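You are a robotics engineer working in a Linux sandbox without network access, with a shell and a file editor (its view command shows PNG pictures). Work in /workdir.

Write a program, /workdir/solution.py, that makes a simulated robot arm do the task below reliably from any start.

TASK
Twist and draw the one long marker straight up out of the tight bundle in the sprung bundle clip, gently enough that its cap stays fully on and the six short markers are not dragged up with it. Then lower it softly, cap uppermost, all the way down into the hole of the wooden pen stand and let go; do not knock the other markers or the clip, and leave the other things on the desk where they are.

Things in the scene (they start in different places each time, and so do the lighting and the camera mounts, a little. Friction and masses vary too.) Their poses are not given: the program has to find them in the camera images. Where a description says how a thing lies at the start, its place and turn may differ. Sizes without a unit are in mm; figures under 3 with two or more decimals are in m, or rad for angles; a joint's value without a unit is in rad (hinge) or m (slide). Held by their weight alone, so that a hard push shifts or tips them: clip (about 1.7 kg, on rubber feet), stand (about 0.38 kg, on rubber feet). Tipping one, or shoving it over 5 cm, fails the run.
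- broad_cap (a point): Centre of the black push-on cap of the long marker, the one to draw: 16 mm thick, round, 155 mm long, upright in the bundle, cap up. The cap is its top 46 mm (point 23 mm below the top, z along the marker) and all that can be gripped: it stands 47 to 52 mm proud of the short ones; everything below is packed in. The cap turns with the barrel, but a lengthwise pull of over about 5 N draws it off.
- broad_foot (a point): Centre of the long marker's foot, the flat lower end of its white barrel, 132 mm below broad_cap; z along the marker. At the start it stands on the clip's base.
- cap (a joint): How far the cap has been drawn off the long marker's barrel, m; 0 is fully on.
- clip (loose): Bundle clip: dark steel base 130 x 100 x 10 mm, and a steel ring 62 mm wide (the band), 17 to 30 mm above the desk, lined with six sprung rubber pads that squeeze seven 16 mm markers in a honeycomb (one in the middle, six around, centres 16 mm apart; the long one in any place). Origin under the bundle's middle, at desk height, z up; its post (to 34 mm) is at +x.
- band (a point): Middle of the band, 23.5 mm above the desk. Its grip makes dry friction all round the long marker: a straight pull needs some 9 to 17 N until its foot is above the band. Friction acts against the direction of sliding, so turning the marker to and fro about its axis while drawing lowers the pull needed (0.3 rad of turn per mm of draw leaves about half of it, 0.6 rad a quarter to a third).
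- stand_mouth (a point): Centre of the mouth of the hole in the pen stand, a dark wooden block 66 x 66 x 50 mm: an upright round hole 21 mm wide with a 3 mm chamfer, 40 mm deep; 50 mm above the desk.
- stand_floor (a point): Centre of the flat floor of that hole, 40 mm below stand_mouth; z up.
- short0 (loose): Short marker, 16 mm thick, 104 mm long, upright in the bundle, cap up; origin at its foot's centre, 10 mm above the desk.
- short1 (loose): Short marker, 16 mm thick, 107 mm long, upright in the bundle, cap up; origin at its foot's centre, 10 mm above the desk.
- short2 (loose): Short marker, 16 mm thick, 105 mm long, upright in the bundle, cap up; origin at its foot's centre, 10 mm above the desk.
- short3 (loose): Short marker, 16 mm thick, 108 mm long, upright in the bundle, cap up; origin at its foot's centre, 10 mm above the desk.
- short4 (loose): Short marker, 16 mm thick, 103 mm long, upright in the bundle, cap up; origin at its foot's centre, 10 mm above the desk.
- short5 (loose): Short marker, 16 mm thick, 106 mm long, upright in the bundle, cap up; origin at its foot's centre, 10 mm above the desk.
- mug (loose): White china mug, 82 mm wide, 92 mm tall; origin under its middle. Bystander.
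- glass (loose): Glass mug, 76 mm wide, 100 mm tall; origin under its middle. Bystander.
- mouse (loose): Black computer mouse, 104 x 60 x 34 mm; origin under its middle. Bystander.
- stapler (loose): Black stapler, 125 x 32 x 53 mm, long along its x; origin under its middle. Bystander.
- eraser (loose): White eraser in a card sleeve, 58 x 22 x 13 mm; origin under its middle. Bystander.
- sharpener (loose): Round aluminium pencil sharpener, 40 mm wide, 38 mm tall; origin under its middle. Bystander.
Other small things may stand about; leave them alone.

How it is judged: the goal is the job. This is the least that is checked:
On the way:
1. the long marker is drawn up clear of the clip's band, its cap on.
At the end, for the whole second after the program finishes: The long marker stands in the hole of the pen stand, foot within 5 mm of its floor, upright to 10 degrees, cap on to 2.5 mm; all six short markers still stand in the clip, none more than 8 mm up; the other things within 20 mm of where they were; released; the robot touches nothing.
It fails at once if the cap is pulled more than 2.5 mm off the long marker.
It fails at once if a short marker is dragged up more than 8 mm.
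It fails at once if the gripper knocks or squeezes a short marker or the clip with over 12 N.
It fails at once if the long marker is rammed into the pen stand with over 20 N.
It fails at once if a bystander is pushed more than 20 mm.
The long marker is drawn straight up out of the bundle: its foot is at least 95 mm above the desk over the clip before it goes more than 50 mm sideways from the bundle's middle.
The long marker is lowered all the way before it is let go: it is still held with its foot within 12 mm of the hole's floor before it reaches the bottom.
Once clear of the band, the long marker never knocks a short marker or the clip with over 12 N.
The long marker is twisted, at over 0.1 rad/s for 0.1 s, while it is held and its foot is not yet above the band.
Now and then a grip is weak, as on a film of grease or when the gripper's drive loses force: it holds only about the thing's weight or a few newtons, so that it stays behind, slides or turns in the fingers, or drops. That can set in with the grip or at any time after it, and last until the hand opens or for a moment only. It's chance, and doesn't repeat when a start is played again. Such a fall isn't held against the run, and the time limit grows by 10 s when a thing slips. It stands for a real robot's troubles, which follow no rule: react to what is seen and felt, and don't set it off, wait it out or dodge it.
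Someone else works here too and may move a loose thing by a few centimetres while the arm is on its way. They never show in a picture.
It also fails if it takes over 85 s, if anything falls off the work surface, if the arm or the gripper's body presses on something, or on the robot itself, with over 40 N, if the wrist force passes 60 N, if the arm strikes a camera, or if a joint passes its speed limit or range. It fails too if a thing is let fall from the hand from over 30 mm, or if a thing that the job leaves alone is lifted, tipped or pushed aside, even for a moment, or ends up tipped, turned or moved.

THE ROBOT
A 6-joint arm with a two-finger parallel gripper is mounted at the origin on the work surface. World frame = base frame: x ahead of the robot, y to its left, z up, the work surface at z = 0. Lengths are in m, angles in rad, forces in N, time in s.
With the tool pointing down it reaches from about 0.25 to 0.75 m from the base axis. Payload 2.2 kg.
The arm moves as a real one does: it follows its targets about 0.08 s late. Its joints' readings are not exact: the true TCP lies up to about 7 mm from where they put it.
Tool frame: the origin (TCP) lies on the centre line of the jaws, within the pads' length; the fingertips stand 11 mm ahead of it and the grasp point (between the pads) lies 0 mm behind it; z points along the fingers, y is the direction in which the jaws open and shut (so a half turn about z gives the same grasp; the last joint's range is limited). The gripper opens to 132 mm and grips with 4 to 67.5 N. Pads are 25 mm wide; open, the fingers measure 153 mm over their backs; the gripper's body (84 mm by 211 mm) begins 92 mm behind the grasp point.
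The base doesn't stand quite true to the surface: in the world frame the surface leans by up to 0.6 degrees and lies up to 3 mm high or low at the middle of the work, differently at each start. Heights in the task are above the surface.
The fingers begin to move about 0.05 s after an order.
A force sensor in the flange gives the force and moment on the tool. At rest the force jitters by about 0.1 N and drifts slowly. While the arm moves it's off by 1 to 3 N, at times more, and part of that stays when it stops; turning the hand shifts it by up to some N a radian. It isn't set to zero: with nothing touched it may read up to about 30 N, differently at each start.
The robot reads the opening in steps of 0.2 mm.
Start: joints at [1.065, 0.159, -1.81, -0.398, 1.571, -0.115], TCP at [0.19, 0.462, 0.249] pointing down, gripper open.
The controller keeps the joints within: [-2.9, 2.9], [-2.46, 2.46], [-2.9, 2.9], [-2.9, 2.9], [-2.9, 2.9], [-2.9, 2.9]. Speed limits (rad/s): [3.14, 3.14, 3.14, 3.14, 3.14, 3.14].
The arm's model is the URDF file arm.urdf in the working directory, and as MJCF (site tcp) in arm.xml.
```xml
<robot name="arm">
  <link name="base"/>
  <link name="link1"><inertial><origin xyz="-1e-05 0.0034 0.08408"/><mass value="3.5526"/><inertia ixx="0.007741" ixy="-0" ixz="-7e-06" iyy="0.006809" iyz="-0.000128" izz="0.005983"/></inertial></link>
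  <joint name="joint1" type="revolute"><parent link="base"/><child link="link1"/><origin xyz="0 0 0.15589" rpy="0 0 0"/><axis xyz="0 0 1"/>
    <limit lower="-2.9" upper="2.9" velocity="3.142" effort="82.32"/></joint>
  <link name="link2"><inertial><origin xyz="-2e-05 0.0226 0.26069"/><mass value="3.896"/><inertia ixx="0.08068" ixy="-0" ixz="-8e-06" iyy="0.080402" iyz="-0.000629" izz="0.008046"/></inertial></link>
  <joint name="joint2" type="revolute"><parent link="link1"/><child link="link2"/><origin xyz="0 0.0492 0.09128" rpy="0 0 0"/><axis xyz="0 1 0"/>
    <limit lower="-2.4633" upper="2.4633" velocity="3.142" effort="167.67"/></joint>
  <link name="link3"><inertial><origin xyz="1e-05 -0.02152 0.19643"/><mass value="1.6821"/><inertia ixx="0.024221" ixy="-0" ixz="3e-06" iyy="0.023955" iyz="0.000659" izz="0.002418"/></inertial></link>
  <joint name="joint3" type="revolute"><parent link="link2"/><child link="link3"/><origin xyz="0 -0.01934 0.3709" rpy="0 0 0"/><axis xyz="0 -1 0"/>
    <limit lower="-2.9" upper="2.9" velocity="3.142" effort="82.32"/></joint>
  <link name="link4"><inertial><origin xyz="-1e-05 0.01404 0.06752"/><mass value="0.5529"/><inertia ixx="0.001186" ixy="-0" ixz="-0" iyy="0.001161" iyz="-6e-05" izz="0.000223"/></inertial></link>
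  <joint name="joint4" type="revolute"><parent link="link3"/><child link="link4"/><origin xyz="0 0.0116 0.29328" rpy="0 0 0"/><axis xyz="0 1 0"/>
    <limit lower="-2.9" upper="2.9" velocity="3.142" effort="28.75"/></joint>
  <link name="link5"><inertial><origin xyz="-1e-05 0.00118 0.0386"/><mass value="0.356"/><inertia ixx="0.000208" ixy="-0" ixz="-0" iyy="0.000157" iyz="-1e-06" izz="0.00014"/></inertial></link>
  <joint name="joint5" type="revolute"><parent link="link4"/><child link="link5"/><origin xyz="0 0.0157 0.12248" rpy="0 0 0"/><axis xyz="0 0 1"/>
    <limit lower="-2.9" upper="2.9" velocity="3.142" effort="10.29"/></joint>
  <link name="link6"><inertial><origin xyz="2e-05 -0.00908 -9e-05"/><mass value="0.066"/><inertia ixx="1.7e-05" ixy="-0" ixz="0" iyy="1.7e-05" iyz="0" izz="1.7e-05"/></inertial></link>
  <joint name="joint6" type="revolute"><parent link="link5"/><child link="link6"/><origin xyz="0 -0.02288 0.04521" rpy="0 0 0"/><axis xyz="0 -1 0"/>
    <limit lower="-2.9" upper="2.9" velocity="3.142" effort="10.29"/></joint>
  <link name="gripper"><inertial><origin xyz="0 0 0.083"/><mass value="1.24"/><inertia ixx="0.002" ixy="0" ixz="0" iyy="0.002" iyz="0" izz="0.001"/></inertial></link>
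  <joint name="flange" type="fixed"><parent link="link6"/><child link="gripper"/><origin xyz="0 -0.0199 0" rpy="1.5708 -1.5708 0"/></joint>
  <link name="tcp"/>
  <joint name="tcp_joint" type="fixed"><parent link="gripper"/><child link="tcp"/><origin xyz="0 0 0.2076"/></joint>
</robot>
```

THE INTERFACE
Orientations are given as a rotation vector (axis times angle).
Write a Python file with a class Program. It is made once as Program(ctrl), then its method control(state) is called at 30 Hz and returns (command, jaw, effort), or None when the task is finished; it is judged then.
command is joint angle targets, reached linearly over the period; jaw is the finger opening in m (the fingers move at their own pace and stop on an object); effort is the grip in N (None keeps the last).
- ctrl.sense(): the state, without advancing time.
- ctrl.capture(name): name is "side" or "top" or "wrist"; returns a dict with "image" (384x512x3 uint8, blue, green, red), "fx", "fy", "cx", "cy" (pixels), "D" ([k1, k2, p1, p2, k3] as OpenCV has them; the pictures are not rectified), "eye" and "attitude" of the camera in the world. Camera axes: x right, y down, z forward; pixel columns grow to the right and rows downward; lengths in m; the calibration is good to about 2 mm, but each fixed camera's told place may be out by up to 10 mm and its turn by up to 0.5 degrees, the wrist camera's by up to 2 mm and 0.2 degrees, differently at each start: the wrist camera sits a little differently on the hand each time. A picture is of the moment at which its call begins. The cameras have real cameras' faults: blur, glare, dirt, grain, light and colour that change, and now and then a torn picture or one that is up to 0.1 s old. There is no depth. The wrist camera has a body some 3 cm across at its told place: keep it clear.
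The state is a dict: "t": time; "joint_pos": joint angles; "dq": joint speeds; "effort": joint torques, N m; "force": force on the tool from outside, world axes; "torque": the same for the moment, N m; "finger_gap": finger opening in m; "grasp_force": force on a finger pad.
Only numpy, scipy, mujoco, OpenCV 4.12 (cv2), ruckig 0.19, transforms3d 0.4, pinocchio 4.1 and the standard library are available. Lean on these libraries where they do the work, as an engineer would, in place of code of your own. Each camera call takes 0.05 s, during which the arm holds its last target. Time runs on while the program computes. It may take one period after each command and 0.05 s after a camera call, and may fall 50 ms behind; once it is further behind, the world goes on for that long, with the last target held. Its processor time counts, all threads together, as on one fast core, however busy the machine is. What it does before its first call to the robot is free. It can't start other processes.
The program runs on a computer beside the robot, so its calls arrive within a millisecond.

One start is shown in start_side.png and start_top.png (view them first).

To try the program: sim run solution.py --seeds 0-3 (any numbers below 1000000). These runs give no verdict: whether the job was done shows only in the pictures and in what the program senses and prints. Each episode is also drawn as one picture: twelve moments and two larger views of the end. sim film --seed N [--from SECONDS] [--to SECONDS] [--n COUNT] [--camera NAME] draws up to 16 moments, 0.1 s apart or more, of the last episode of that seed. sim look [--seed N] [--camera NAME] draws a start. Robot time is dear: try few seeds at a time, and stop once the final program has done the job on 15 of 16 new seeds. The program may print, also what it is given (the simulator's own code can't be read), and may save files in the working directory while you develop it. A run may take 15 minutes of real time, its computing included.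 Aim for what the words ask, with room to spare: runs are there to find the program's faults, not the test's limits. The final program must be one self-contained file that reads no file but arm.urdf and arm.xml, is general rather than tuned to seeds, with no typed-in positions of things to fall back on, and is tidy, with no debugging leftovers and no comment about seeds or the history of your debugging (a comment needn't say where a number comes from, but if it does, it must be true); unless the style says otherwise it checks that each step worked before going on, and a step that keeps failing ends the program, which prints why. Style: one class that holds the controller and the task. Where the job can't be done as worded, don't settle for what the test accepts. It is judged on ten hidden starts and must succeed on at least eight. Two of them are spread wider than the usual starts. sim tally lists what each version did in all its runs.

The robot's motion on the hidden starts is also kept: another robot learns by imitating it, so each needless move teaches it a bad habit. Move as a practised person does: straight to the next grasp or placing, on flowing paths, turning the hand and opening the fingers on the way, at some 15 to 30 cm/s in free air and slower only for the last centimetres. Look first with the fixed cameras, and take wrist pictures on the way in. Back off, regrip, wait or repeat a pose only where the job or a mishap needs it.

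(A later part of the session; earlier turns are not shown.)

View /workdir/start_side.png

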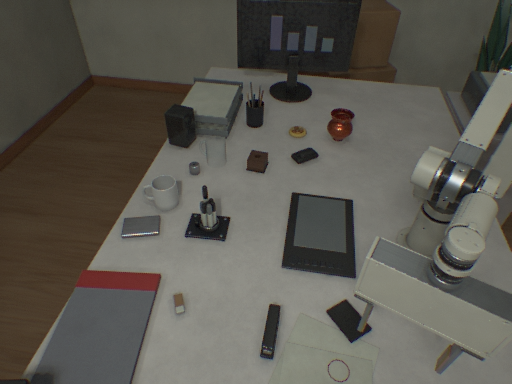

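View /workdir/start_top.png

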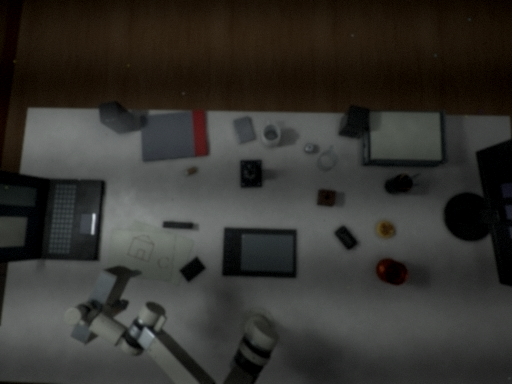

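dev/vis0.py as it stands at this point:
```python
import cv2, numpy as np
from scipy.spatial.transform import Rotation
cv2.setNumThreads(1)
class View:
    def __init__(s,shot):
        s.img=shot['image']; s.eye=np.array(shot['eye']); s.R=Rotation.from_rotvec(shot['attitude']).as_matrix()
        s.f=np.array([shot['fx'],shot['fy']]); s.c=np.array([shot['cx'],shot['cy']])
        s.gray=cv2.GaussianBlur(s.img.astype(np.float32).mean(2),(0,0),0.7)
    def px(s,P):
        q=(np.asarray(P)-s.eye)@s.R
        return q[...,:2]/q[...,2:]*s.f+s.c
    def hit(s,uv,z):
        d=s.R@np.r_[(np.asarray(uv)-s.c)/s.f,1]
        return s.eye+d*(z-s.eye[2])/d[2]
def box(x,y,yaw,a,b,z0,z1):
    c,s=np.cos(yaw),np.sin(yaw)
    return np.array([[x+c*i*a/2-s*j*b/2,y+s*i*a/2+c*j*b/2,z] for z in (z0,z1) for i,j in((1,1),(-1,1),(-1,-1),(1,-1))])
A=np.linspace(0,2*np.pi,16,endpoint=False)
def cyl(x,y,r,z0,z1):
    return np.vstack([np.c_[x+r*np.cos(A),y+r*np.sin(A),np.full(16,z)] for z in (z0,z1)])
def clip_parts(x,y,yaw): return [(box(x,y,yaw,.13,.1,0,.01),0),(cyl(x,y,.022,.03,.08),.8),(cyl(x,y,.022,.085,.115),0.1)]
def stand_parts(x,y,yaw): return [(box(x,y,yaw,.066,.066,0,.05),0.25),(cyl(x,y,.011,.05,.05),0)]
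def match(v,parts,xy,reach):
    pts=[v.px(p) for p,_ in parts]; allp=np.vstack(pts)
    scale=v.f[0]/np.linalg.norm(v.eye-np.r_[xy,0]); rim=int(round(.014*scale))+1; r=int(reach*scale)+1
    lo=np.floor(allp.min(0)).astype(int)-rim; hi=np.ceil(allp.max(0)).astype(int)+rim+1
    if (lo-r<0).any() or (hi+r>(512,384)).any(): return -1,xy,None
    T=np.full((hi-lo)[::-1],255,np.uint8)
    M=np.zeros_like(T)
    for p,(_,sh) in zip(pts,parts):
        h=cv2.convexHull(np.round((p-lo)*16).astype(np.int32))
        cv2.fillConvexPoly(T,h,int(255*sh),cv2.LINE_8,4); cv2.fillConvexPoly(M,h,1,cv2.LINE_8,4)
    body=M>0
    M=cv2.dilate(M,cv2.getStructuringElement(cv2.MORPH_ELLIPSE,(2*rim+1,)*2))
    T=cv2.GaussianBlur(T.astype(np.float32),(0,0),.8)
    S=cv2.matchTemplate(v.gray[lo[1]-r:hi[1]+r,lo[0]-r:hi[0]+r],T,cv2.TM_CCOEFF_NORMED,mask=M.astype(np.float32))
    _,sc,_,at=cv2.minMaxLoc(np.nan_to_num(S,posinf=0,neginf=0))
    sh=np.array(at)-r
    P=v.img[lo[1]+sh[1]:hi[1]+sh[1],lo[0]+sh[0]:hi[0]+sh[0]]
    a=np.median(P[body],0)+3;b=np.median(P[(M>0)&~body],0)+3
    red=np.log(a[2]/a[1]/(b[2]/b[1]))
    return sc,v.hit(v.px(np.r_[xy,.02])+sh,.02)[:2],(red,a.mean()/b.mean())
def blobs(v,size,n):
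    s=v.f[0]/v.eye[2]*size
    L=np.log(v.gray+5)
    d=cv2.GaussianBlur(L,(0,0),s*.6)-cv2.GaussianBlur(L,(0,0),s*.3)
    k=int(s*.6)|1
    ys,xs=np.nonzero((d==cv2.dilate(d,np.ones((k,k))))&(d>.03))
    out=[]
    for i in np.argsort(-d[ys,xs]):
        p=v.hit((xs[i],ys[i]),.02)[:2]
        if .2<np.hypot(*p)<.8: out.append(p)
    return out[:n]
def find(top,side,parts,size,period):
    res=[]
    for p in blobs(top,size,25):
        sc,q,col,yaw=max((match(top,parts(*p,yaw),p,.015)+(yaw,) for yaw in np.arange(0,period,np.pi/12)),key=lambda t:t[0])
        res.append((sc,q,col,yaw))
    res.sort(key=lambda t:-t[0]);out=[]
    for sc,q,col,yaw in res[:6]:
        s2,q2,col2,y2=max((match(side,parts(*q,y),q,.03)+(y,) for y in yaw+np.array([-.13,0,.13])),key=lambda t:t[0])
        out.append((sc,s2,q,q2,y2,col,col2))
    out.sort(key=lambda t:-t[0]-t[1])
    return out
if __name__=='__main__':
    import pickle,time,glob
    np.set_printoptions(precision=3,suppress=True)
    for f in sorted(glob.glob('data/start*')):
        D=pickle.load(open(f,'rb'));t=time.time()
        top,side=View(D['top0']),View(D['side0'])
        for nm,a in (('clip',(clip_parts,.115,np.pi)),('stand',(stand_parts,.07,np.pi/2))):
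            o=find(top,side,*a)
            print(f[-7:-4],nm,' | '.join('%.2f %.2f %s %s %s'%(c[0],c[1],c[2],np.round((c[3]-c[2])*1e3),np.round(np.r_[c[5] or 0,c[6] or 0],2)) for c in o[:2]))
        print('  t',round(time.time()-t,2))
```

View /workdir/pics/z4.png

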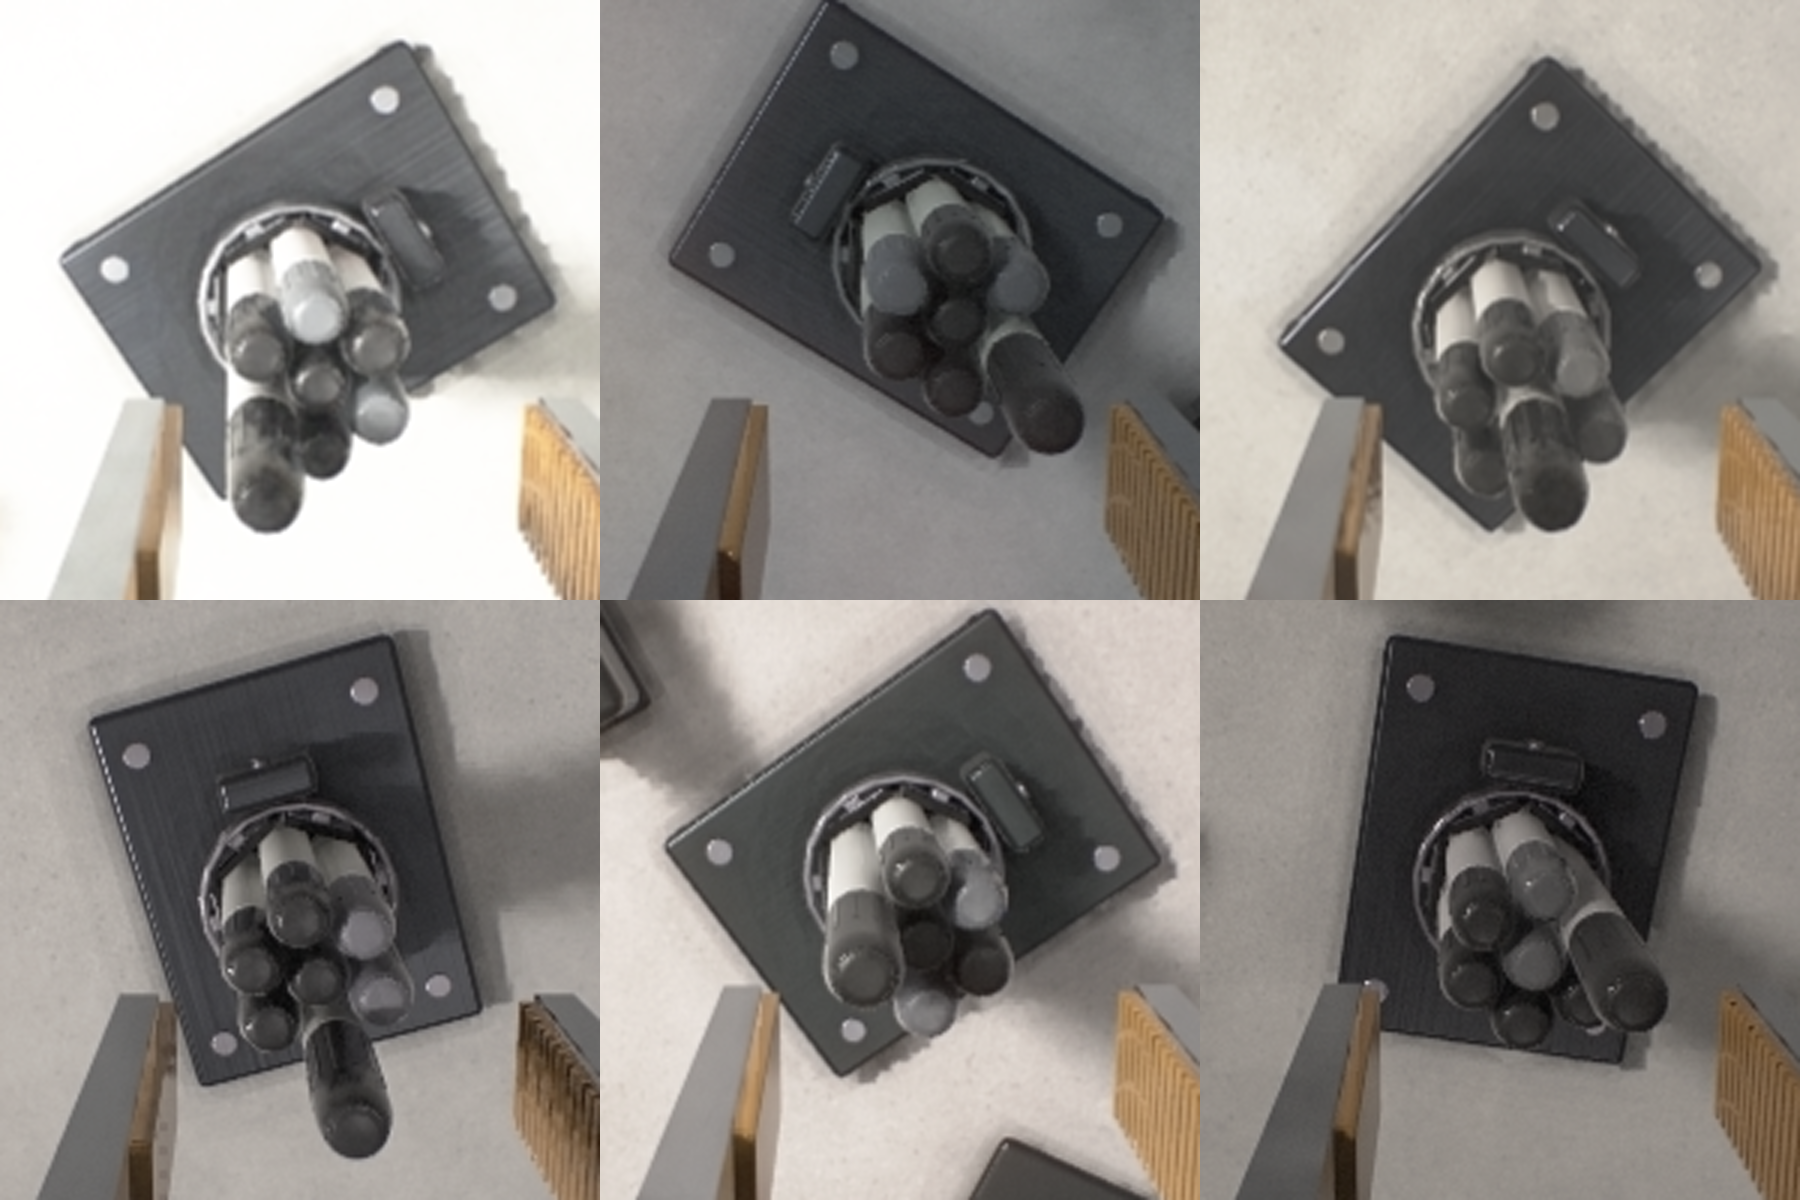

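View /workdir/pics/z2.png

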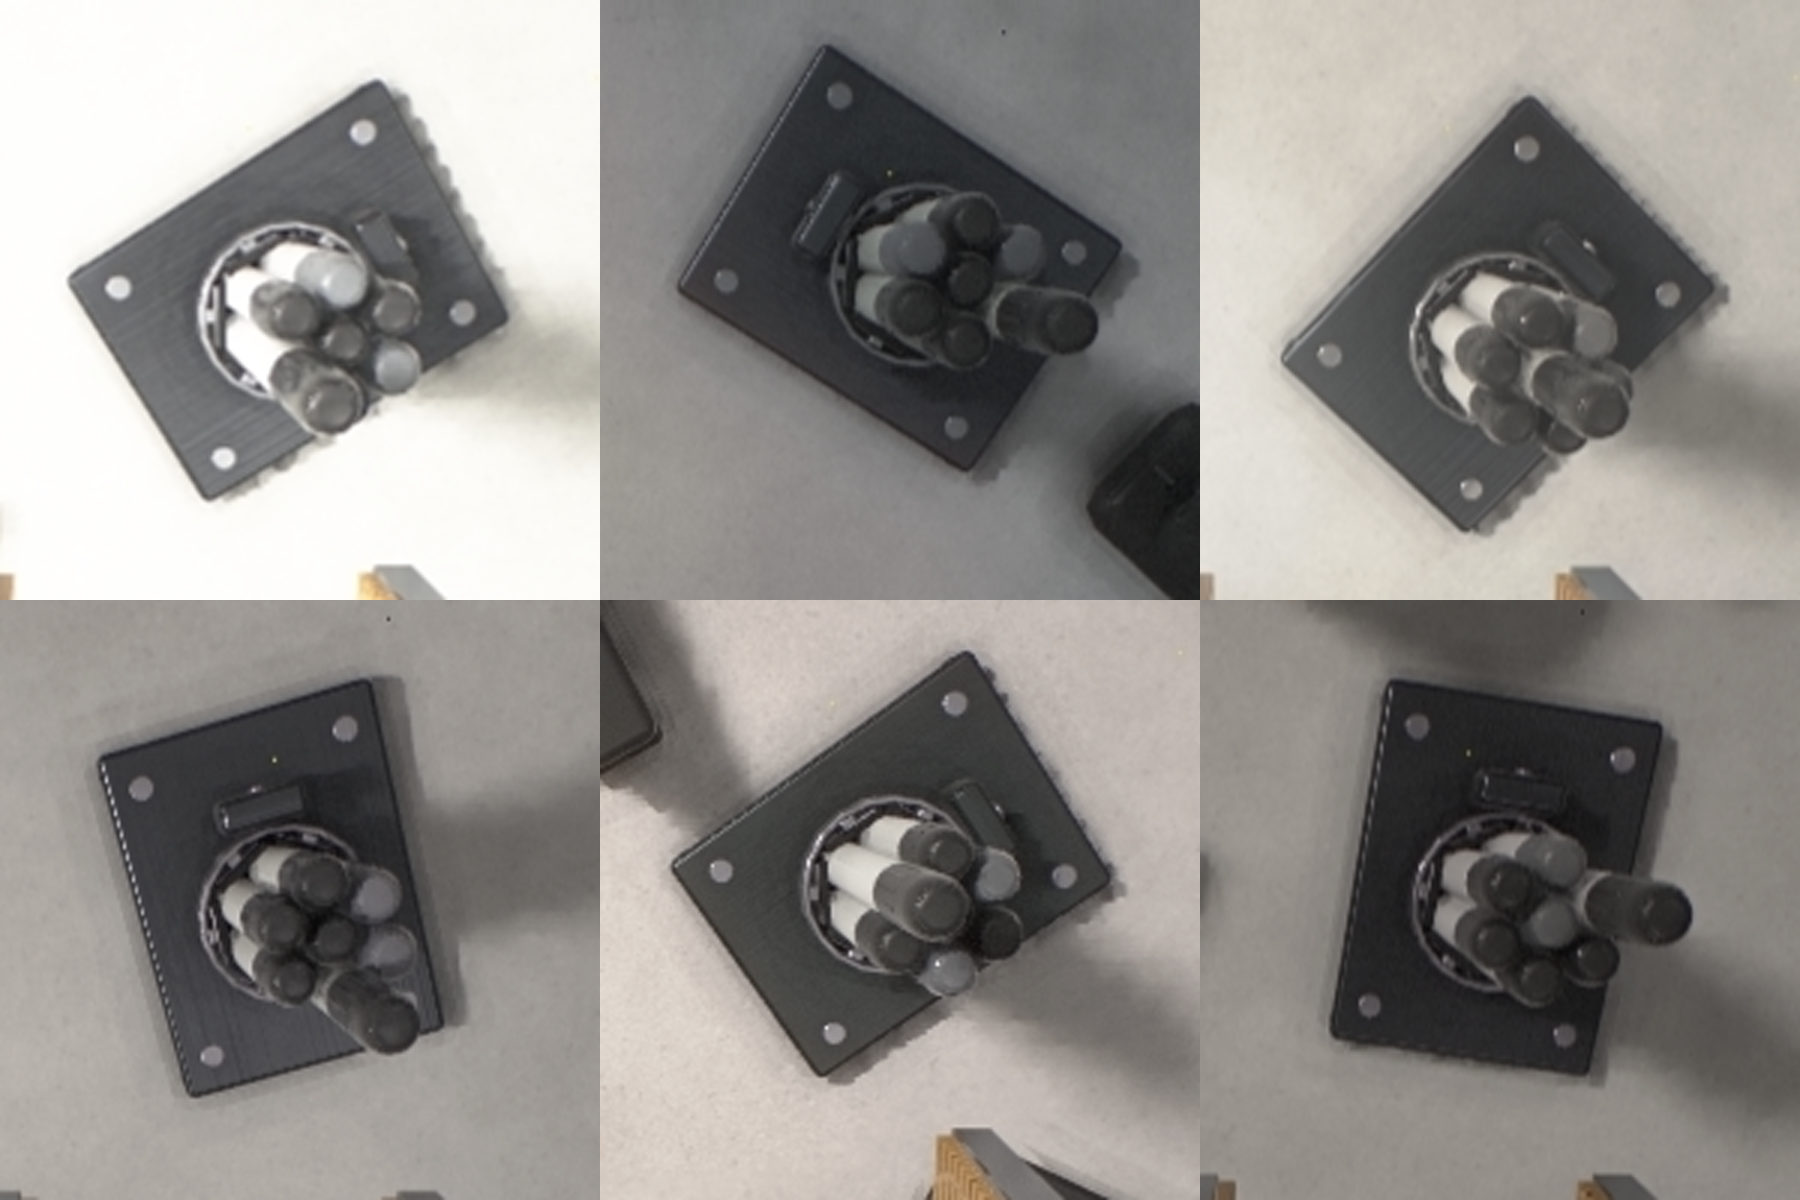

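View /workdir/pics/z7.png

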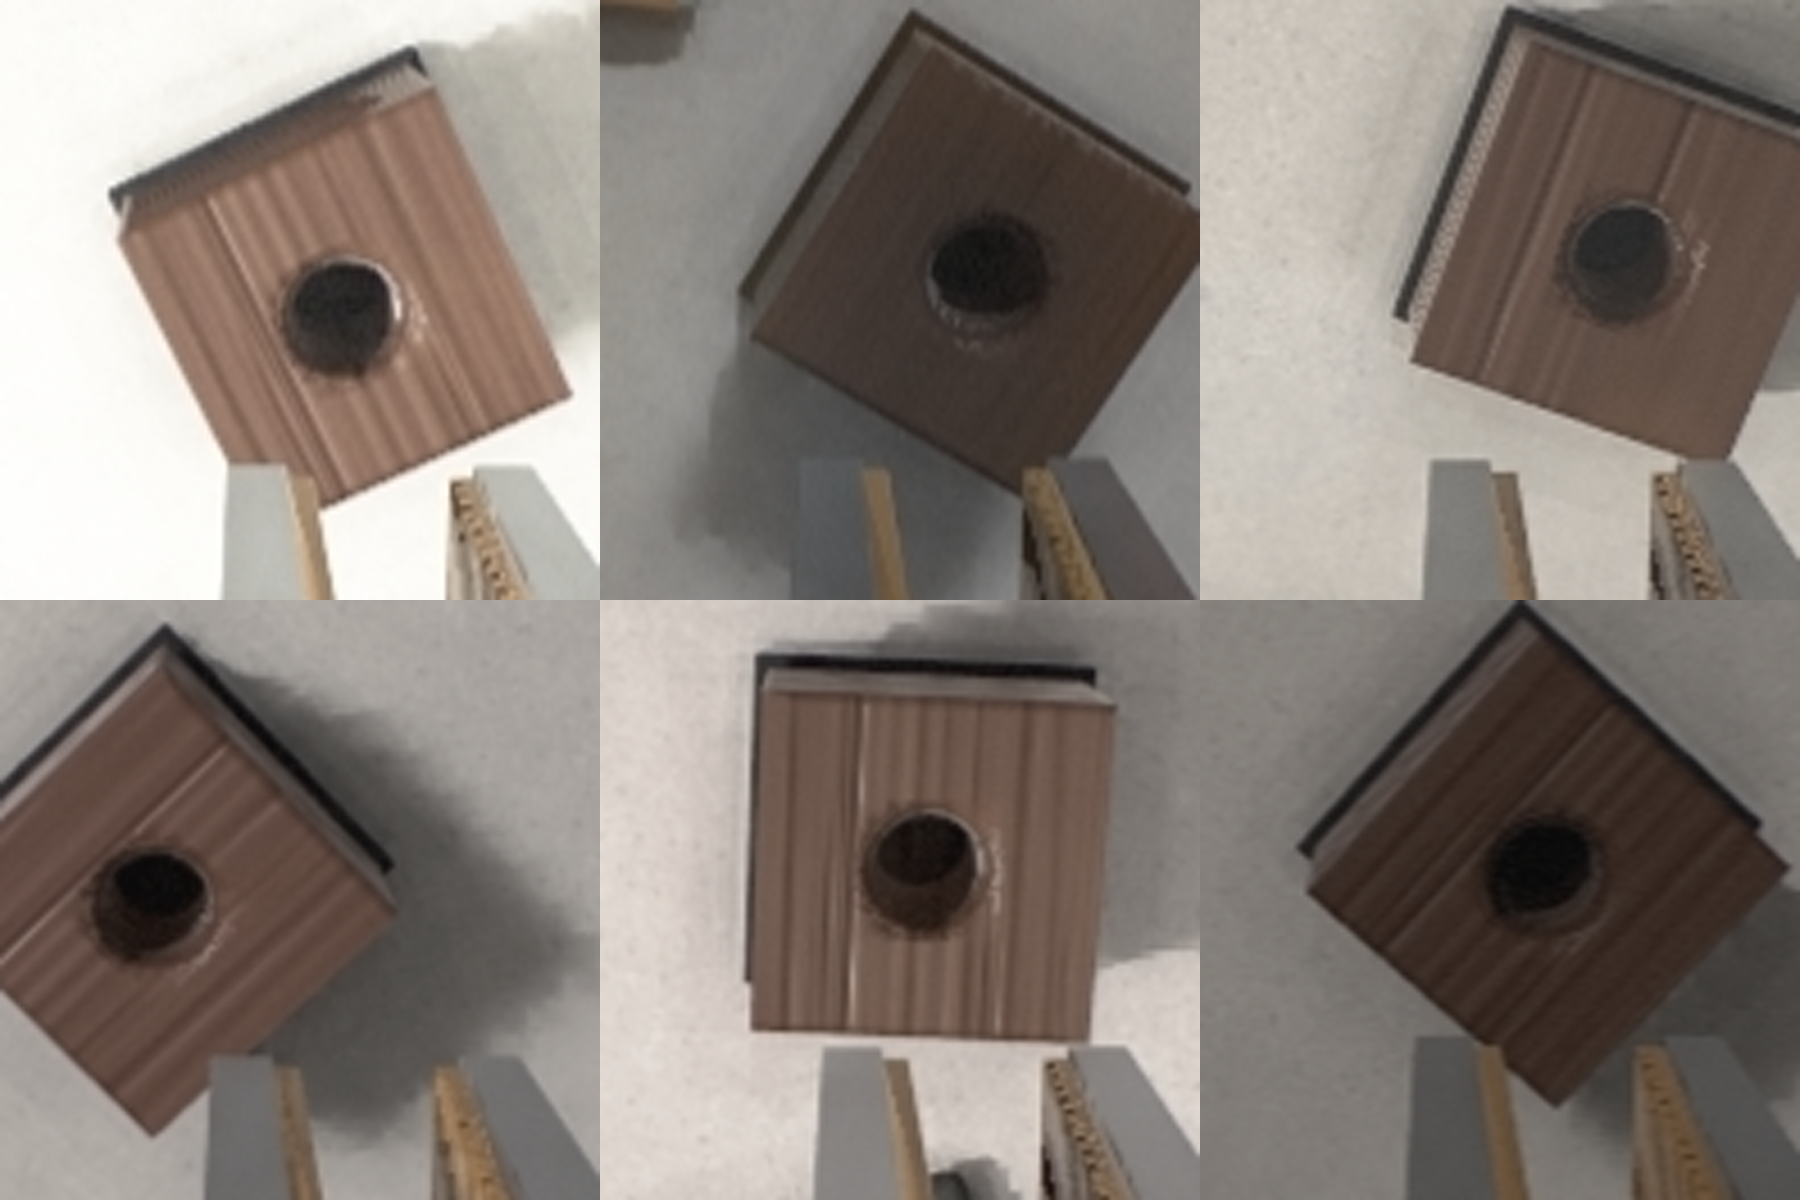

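```bash
cd /workdir; python - <<'E'
import pickle,cv2,numpy as np,sys,mujoco
sys.path.insert(0,'dev');from vis0 import *
m=mujoco.MjModel.from_xml_path('arm.xml');d=mujoco.MjData(m)
rows=[]
for i in (0,1,4,8):
    D=pickle.load(open(f'data/start{i:03d}.pkl','rb'));v=View(D['wrist0'])
    d.qpos[:]=D['state']['joint_pos'];mujoco.mj_forward(m,d);R=d.site_xmat[0].reshape(3,3);p=d.site_xpos[0]
    g=D['state']['finger_gap']/2
    ims=[]
    for s,x0 in((-1,90),(1,400)):
        im=cv2.resize(v.img[190:320,x0:x0+100],None,fx=5,fy=5,interpolation=cv2.INTER_CUBIC)
        P=np.array([[.0125,s*g,.011],[-.0125,s*g,.011],[-.0125,s*g,-.04],[.0125,s*g,-.04]])@R.T+p
        u=(v.px(P)-(x0,190)+.5)*5-.5
        cv2.polylines(im,[np.round(u).astype(np.int32)],True,(0,255,0),1); ims.append(im)
    rows.append(np.vstack(ims))
cv2.imwrite('pics/z.png',np.hstack(rows))
for i in range(6):
    L=pickle.load(open(f'data/ex{i:03d}.pkl','rb'))['log']
    for n,st,sh in L[3:5]:
        d.qpos[:]=st['joint_pos'];mujoco.mj_forward(m,d);print(i,d.site_xpos[0].round(4),pickle.load(open(f'data/ex{i:03d}.pkl','rb'))['clip'].round(4),st['finger_gap'],st['force'].round(2),st['torque'].round(3))
E
```

View /workdir/pics/z.png

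```text
0 [0.5561 0.2527 0.2391] [0.5557 0.2533 2.618 ] 0.059913 [  8.1    8.95 -18.04] [ 0.13  -0.331 -0.095]
0 [0.5567 0.2529 0.2008] [0.5557 0.2533 2.618 ] 0.059913 [  8.63   9.18 -18.06] [ 0.127 -0.304 -0.115]
1 [ 0.5484 -0.2822  0.2397] [ 0.5484 -0.282   0.6536] 0.059913 [-3.55 -8.97 -4.49] [-0.02  0.07 -0.15]
1 [ 0.5486 -0.2823  0.2004] [ 0.5484 -0.282   0.6536] 0.059913 [-3.15 -8.84 -3.95] [-0.024  0.061 -0.142]
2 [0.5698 0.1525 0.2391] [0.5695 0.1532 2.618 ] 0.059913 [ -0.88  -4.17 -15.26] [ 0.24   0.016 -0.027]
2 [0.5704 0.1525 0.2009] [0.5695 0.1532 2.618 ] 0.059913 [ -1.35  -5.   -15.04] [ 0.259  0.011 -0.031]
3 [ 0.6273 -0.1138  0.2396] [ 0.6272 -0.1136  0.13  ] 0.059913 [ 4.41 -1.28  0.85] [-0.042 -0.076  0.012]
3 [ 0.6274 -0.1138  0.2004] [ 0.6272 -0.1136  0.13  ] 0.059913 [ 5.14 -1.25  0.55] [-0.021 -0.08   0.02 ]
4 [0.4933 0.2358 0.2392] [0.4928 0.2366 2.618 ] 0.059913 [-13.04   0.75  -3.69] [ 0.032  0.37  -0.135]
4 [0.4941 0.2362 0.2011] [0.4928 0.2366 2.618 ] 0.059913 [-12.86   0.99  -3.78] [ 0.052  0.373 -0.135]
5 [ 0.615  -0.066   0.2396] [ 0.6147 -0.0657  2.8798] 0.059913 [  4.43 -13.13  -1.88] [-0.892 -0.341  0.09 ]
5 [ 0.615  -0.066   0.2005] [ 0.6147 -0.0657  2.8798] 0.059913 [  4.72 -13.61  -2.25] [-0.921 -0.344  0.11 ]
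```

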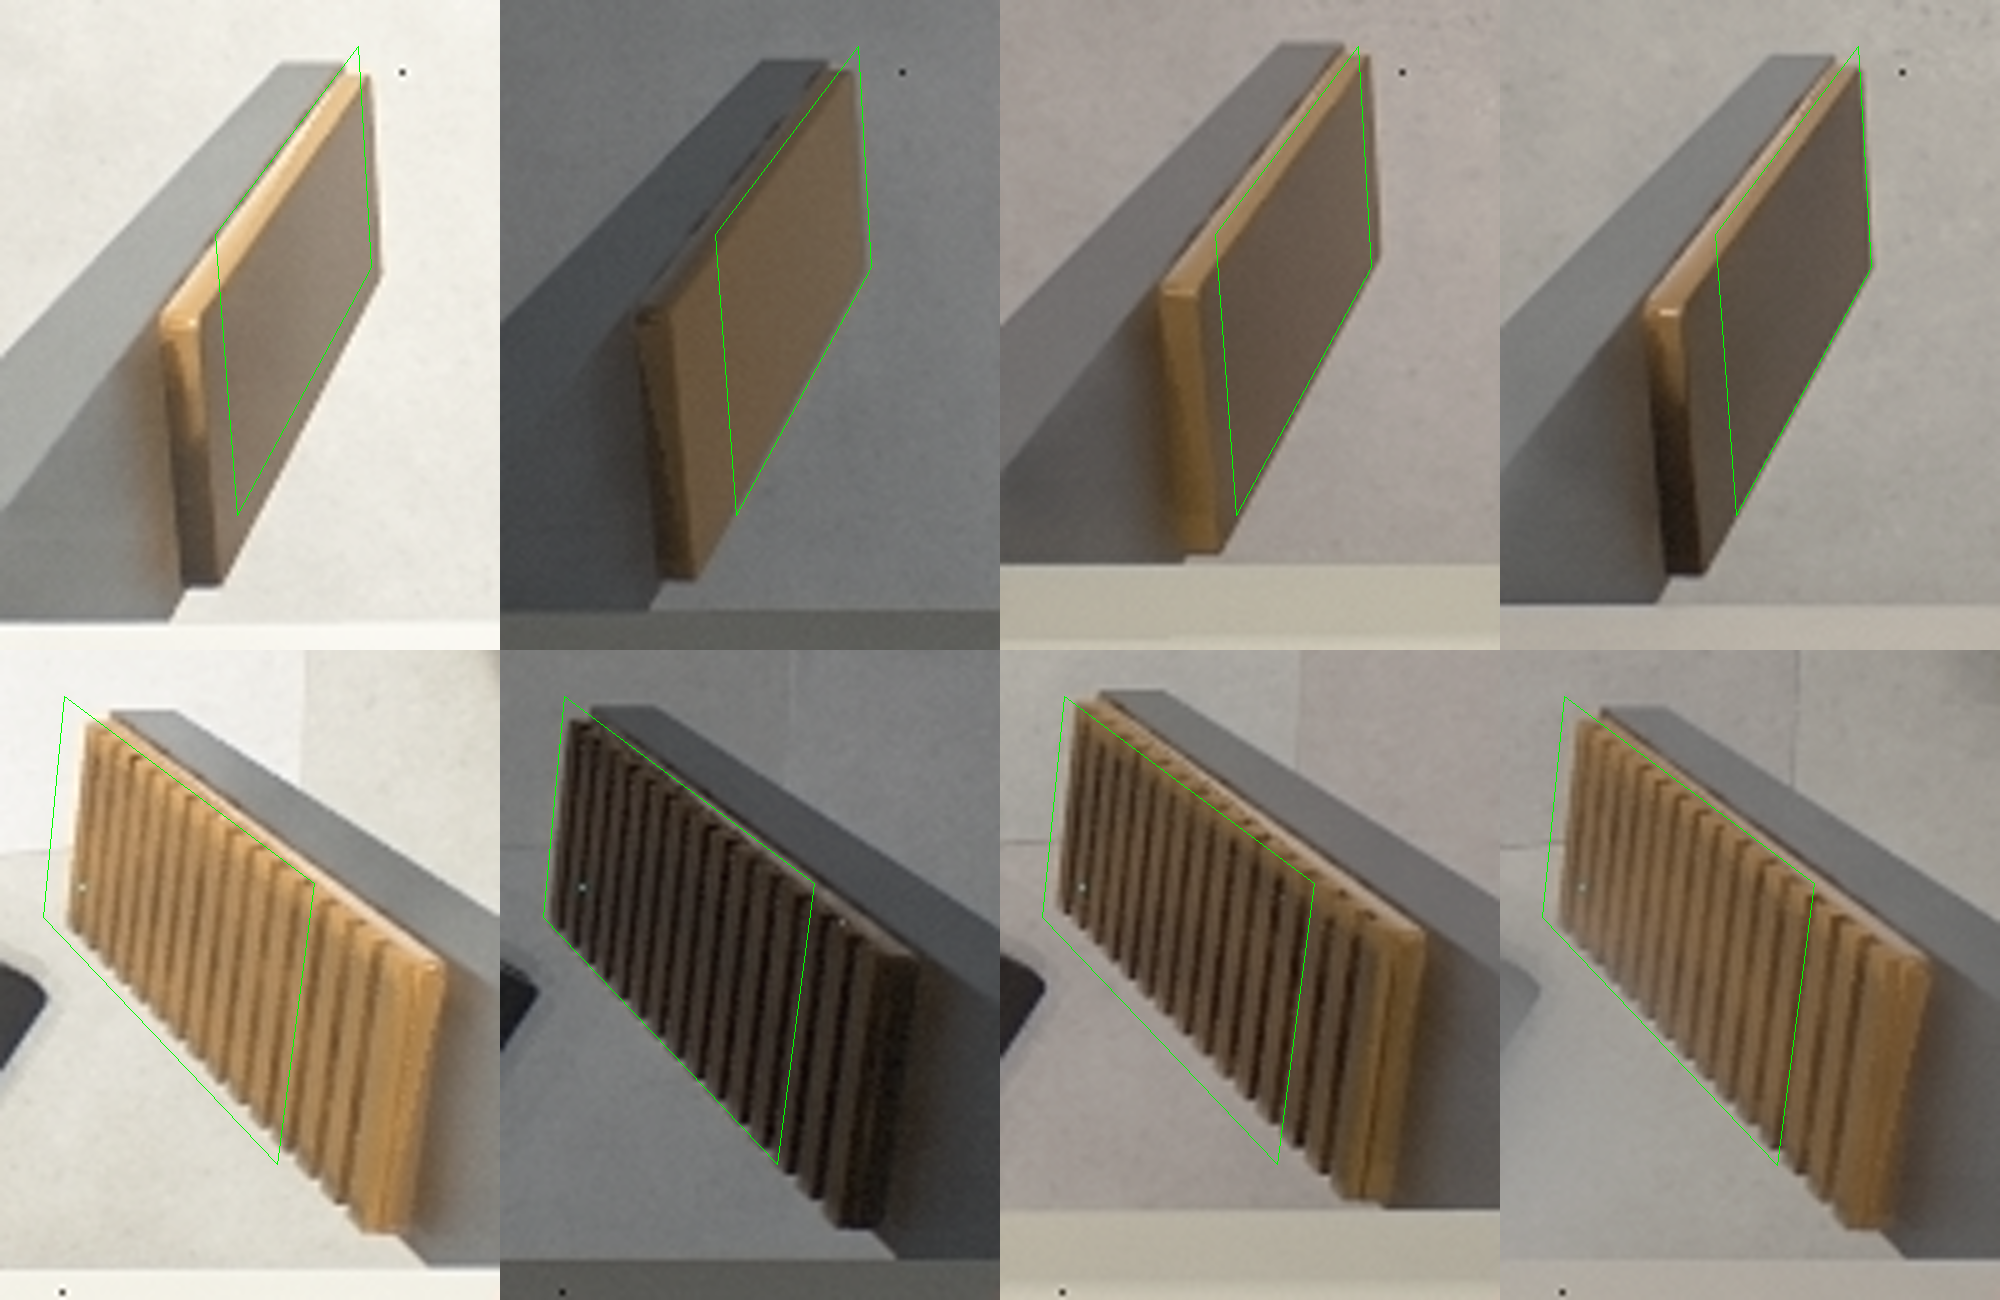

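```bash
cd /workdir; cat > dev/vis1.py <<'E'
import cv2, numpy as np, pickle, mujoco
from vis0 import View, box, cyl, Rotation
np.set_printoptions(precision=2,suppress=True,linewidth=170)
m=mujoco.MjModel.from_xml_path('arm.xml');d=mujoco.MjData(m)
def fk(q):
    d.qpos[:]=q;mujoco.mj_kinematics(m,d);return d.site_xpos[0].copy(),d.site_xmat[0].reshape(3,3).copy()
def place(P,pose):
    c,s=np.cos(pose[3]),np.sin(pose[3]);return P@np.array([[c,s,0],[-s,c,0],[0,0,1]])+pose[:3]
def outline(v,body,pose,step=2.5):
    uv=v.px(place(body,pose));h=cv2.convexHull(uv.astype(np.float32),returnPoints=False)[:,0];h=np.r_[h,h[0]]
    e=np.diff(uv[h],axis=0);L=np.linalg.norm(e,axis=1);S=np.r_[0,np.cumsum(L)]
    s=np.arange(step/2,S[-1],step);k=np.searchsorted(S,s)-1;f=((s-S[k])/L[k])[:,None]
    return body[h[k]]*(1-f)+body[h[k+1]]*f,np.c_[e[k,1],-e[k,0]]/L[k,None]
def samp(F,uv):
    return cv2.remap(F,uv[...,0].astype(np.float32),uv[...,1].astype(np.float32),cv2.INTER_LINEAR,borderMode=cv2.BORDER_REPLICATE)
def edges(F,uv,n,reach):
    t=np.arange(-reach-1.,reach+1.01,.5);p=samp(F,uv[:,None]+t[None,:,None]*n[:,None])
    g=p[:,2:]-p[:,:-2];k=g[:,1:-1].argmax(1)+1;i=np.arange(len(k));a,b,c=g[i,k-1],g[i,k],g[i,k+1]
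    ok=(b>=a)&(b>=c)&(b>0)
    return t[k+1]+.5*np.clip(.5*(a-c)/np.minimum(a-2*b+c,-1e-9),-.5,.5),b*ok
E
cat > dev/padfit.py <<'E'
from vis1 import *
from scipy.optimize import least_squares
import glob
def pad(s,g,w,tip,back,th): return np.array([[x,s*(g+y),z] for x in(-w,w) for y in (0,th) for z in (tip,back)])
V=[]
for f in sorted(glob.glob('data/start*')):
    D=pickle.load(open(f,'rb'));v=View(D['wrist0']);p,R=fk(D['state']['joint_pos']);v.eye=R.T@(v.eye-p);v.R=R.T@v.R
    I=cv2.GaussianBlur(v.img.astype(np.float32),(0,0),.8)+8
    v.F=np.log(I[...,0]/I[...,2]);v.g=D['state']['finger_gap']/2;V.append(v)
shape=np.array([.012,.0105,-.047,.0025]);off=np.zeros((len(V),3))
for reach in (7,5,3,2,2):
    obs=[]
    for v,o in zip(V,off):
        for s in (-1,1):
            B=pad(s,v.g,*shape);P,n=outline(v,B,np.r_[o,0]);uv=v.px(P+o);t,w=edges(v.F,uv,n,reach)
            lo,hi=B.min(0),B.max(0);obs.append(((P-lo)/(hi-lo),n,uv+t[:,None]*n,np.minimum(w/np.median(w),1)*(uv[:,1]<295)))
    def res(x):
        sh=x[:4]*1e-3;of=x[4:].reshape(-1,3)*1e-3;r=[]
        for j,(fr,n,uv,w) in enumerate(obs):
            v=V[j//2];B=pad((-1,1)[j%2],v.g,*sh);lo,hi=B.min(0),B.max(0)
            r.append(w*((v.px(lo+fr*(hi-lo)+of[j//2])-uv)*n).sum(1))
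        return np.concatenate(r+[x[4:]*.3])
    x=least_squares(res,np.r_[shape,off.ravel()]*1e3,loss='soft_l1',f_scale=.5,max_nfev=8).x
    shape=x[:4]*1e-3;off=x[4:].reshape(-1,3)*1e-3
print(shape*1e3);print(off.T*1e3,off.mean(0)*1e3,np.median(np.abs(res(x))))
E
cd /workdir; PYTHONPATH=dev python dev/padfit.py
cat > dev/clipfit.py <<'E'
from vis1 import *
ims=[]
for i in range(6):
  D=pickle.load(open(f'data/ex{i:03d}.pkl','rb'));pose=np.r_[D['clip'][:2],0,D['clip'][2]]
  for k in (1,2,3,4):
    v=View(D['log'][k][2]);F=np.sqrt(v.gray)
    B=box(0,0,0,.13,.1,0,.01)
    for reach in (20,12,6,3,2,2):
        P,n=outline(v,B,pose);uv=v.px(place(P,pose));t,w=edges(F,uv,n,reach)
        J=np.array([((v.px(place(P,pose+e))-uv)*n).sum(1)/1e-4 for e in np.eye(4)*1e-4]).T
        dx=np.zeros(4)
        for c in (reach,reach/2,reach/4,reach/4,reach/6):
            W=np.minimum(w/np.median(w),1)/(1+((t-J@dx)/c)**2);dx=np.linalg.solve(J.T@(J*W[:,None]),J.T@(W*t))
        pose=pose+dx
    print(i,k,pose*1e3)
    if k in(2,):
        g=np.mgrid[-.07:.07:.00025,-.07:.07:.00025];Pg=np.stack([g[1],g[0],0*g[0]+.0105],-1)
        im=samp(v.img,v.px(place(Pg,pose)));im=np.clip(im*(200/np.percentile(im,90)),0,255).astype(np.uint8)
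        for a in(-1,1):
            for b in (-1,1): cv2.circle(im,(280+a*53*4,280+b*38*4),14,(0,255,0),1)
        ims.append(im)
cv2.imwrite('pics/z.png',np.vstack([np.hstack(ims[:3]),np.hstack(ims[3:])]))
E
PYTHONPATH=dev python dev/clipfit.py
```

View /workdir/pics/z.png

```text
Traceback (most recent call last):
  File "/workdir/dev/padfit.py", line 1, in <module>
    from vis1 import *
  File "/workdir/dev/vis1.py", line 1, in <module>
    import cv2, numpy as np, pickle, mujoco
ModuleNotFoundError: No module named 'cv2'
Traceback (most recent call last):
  File "/workdir/dev/clipfit.py", line 1, in <module>
    from vis1 import *
  File "/workdir/dev/vis1.py", line 1, in <module>
    import cv2, numpy as np, pickle, mujoco
ModuleNotFoundError: No module named 'cv2'
```

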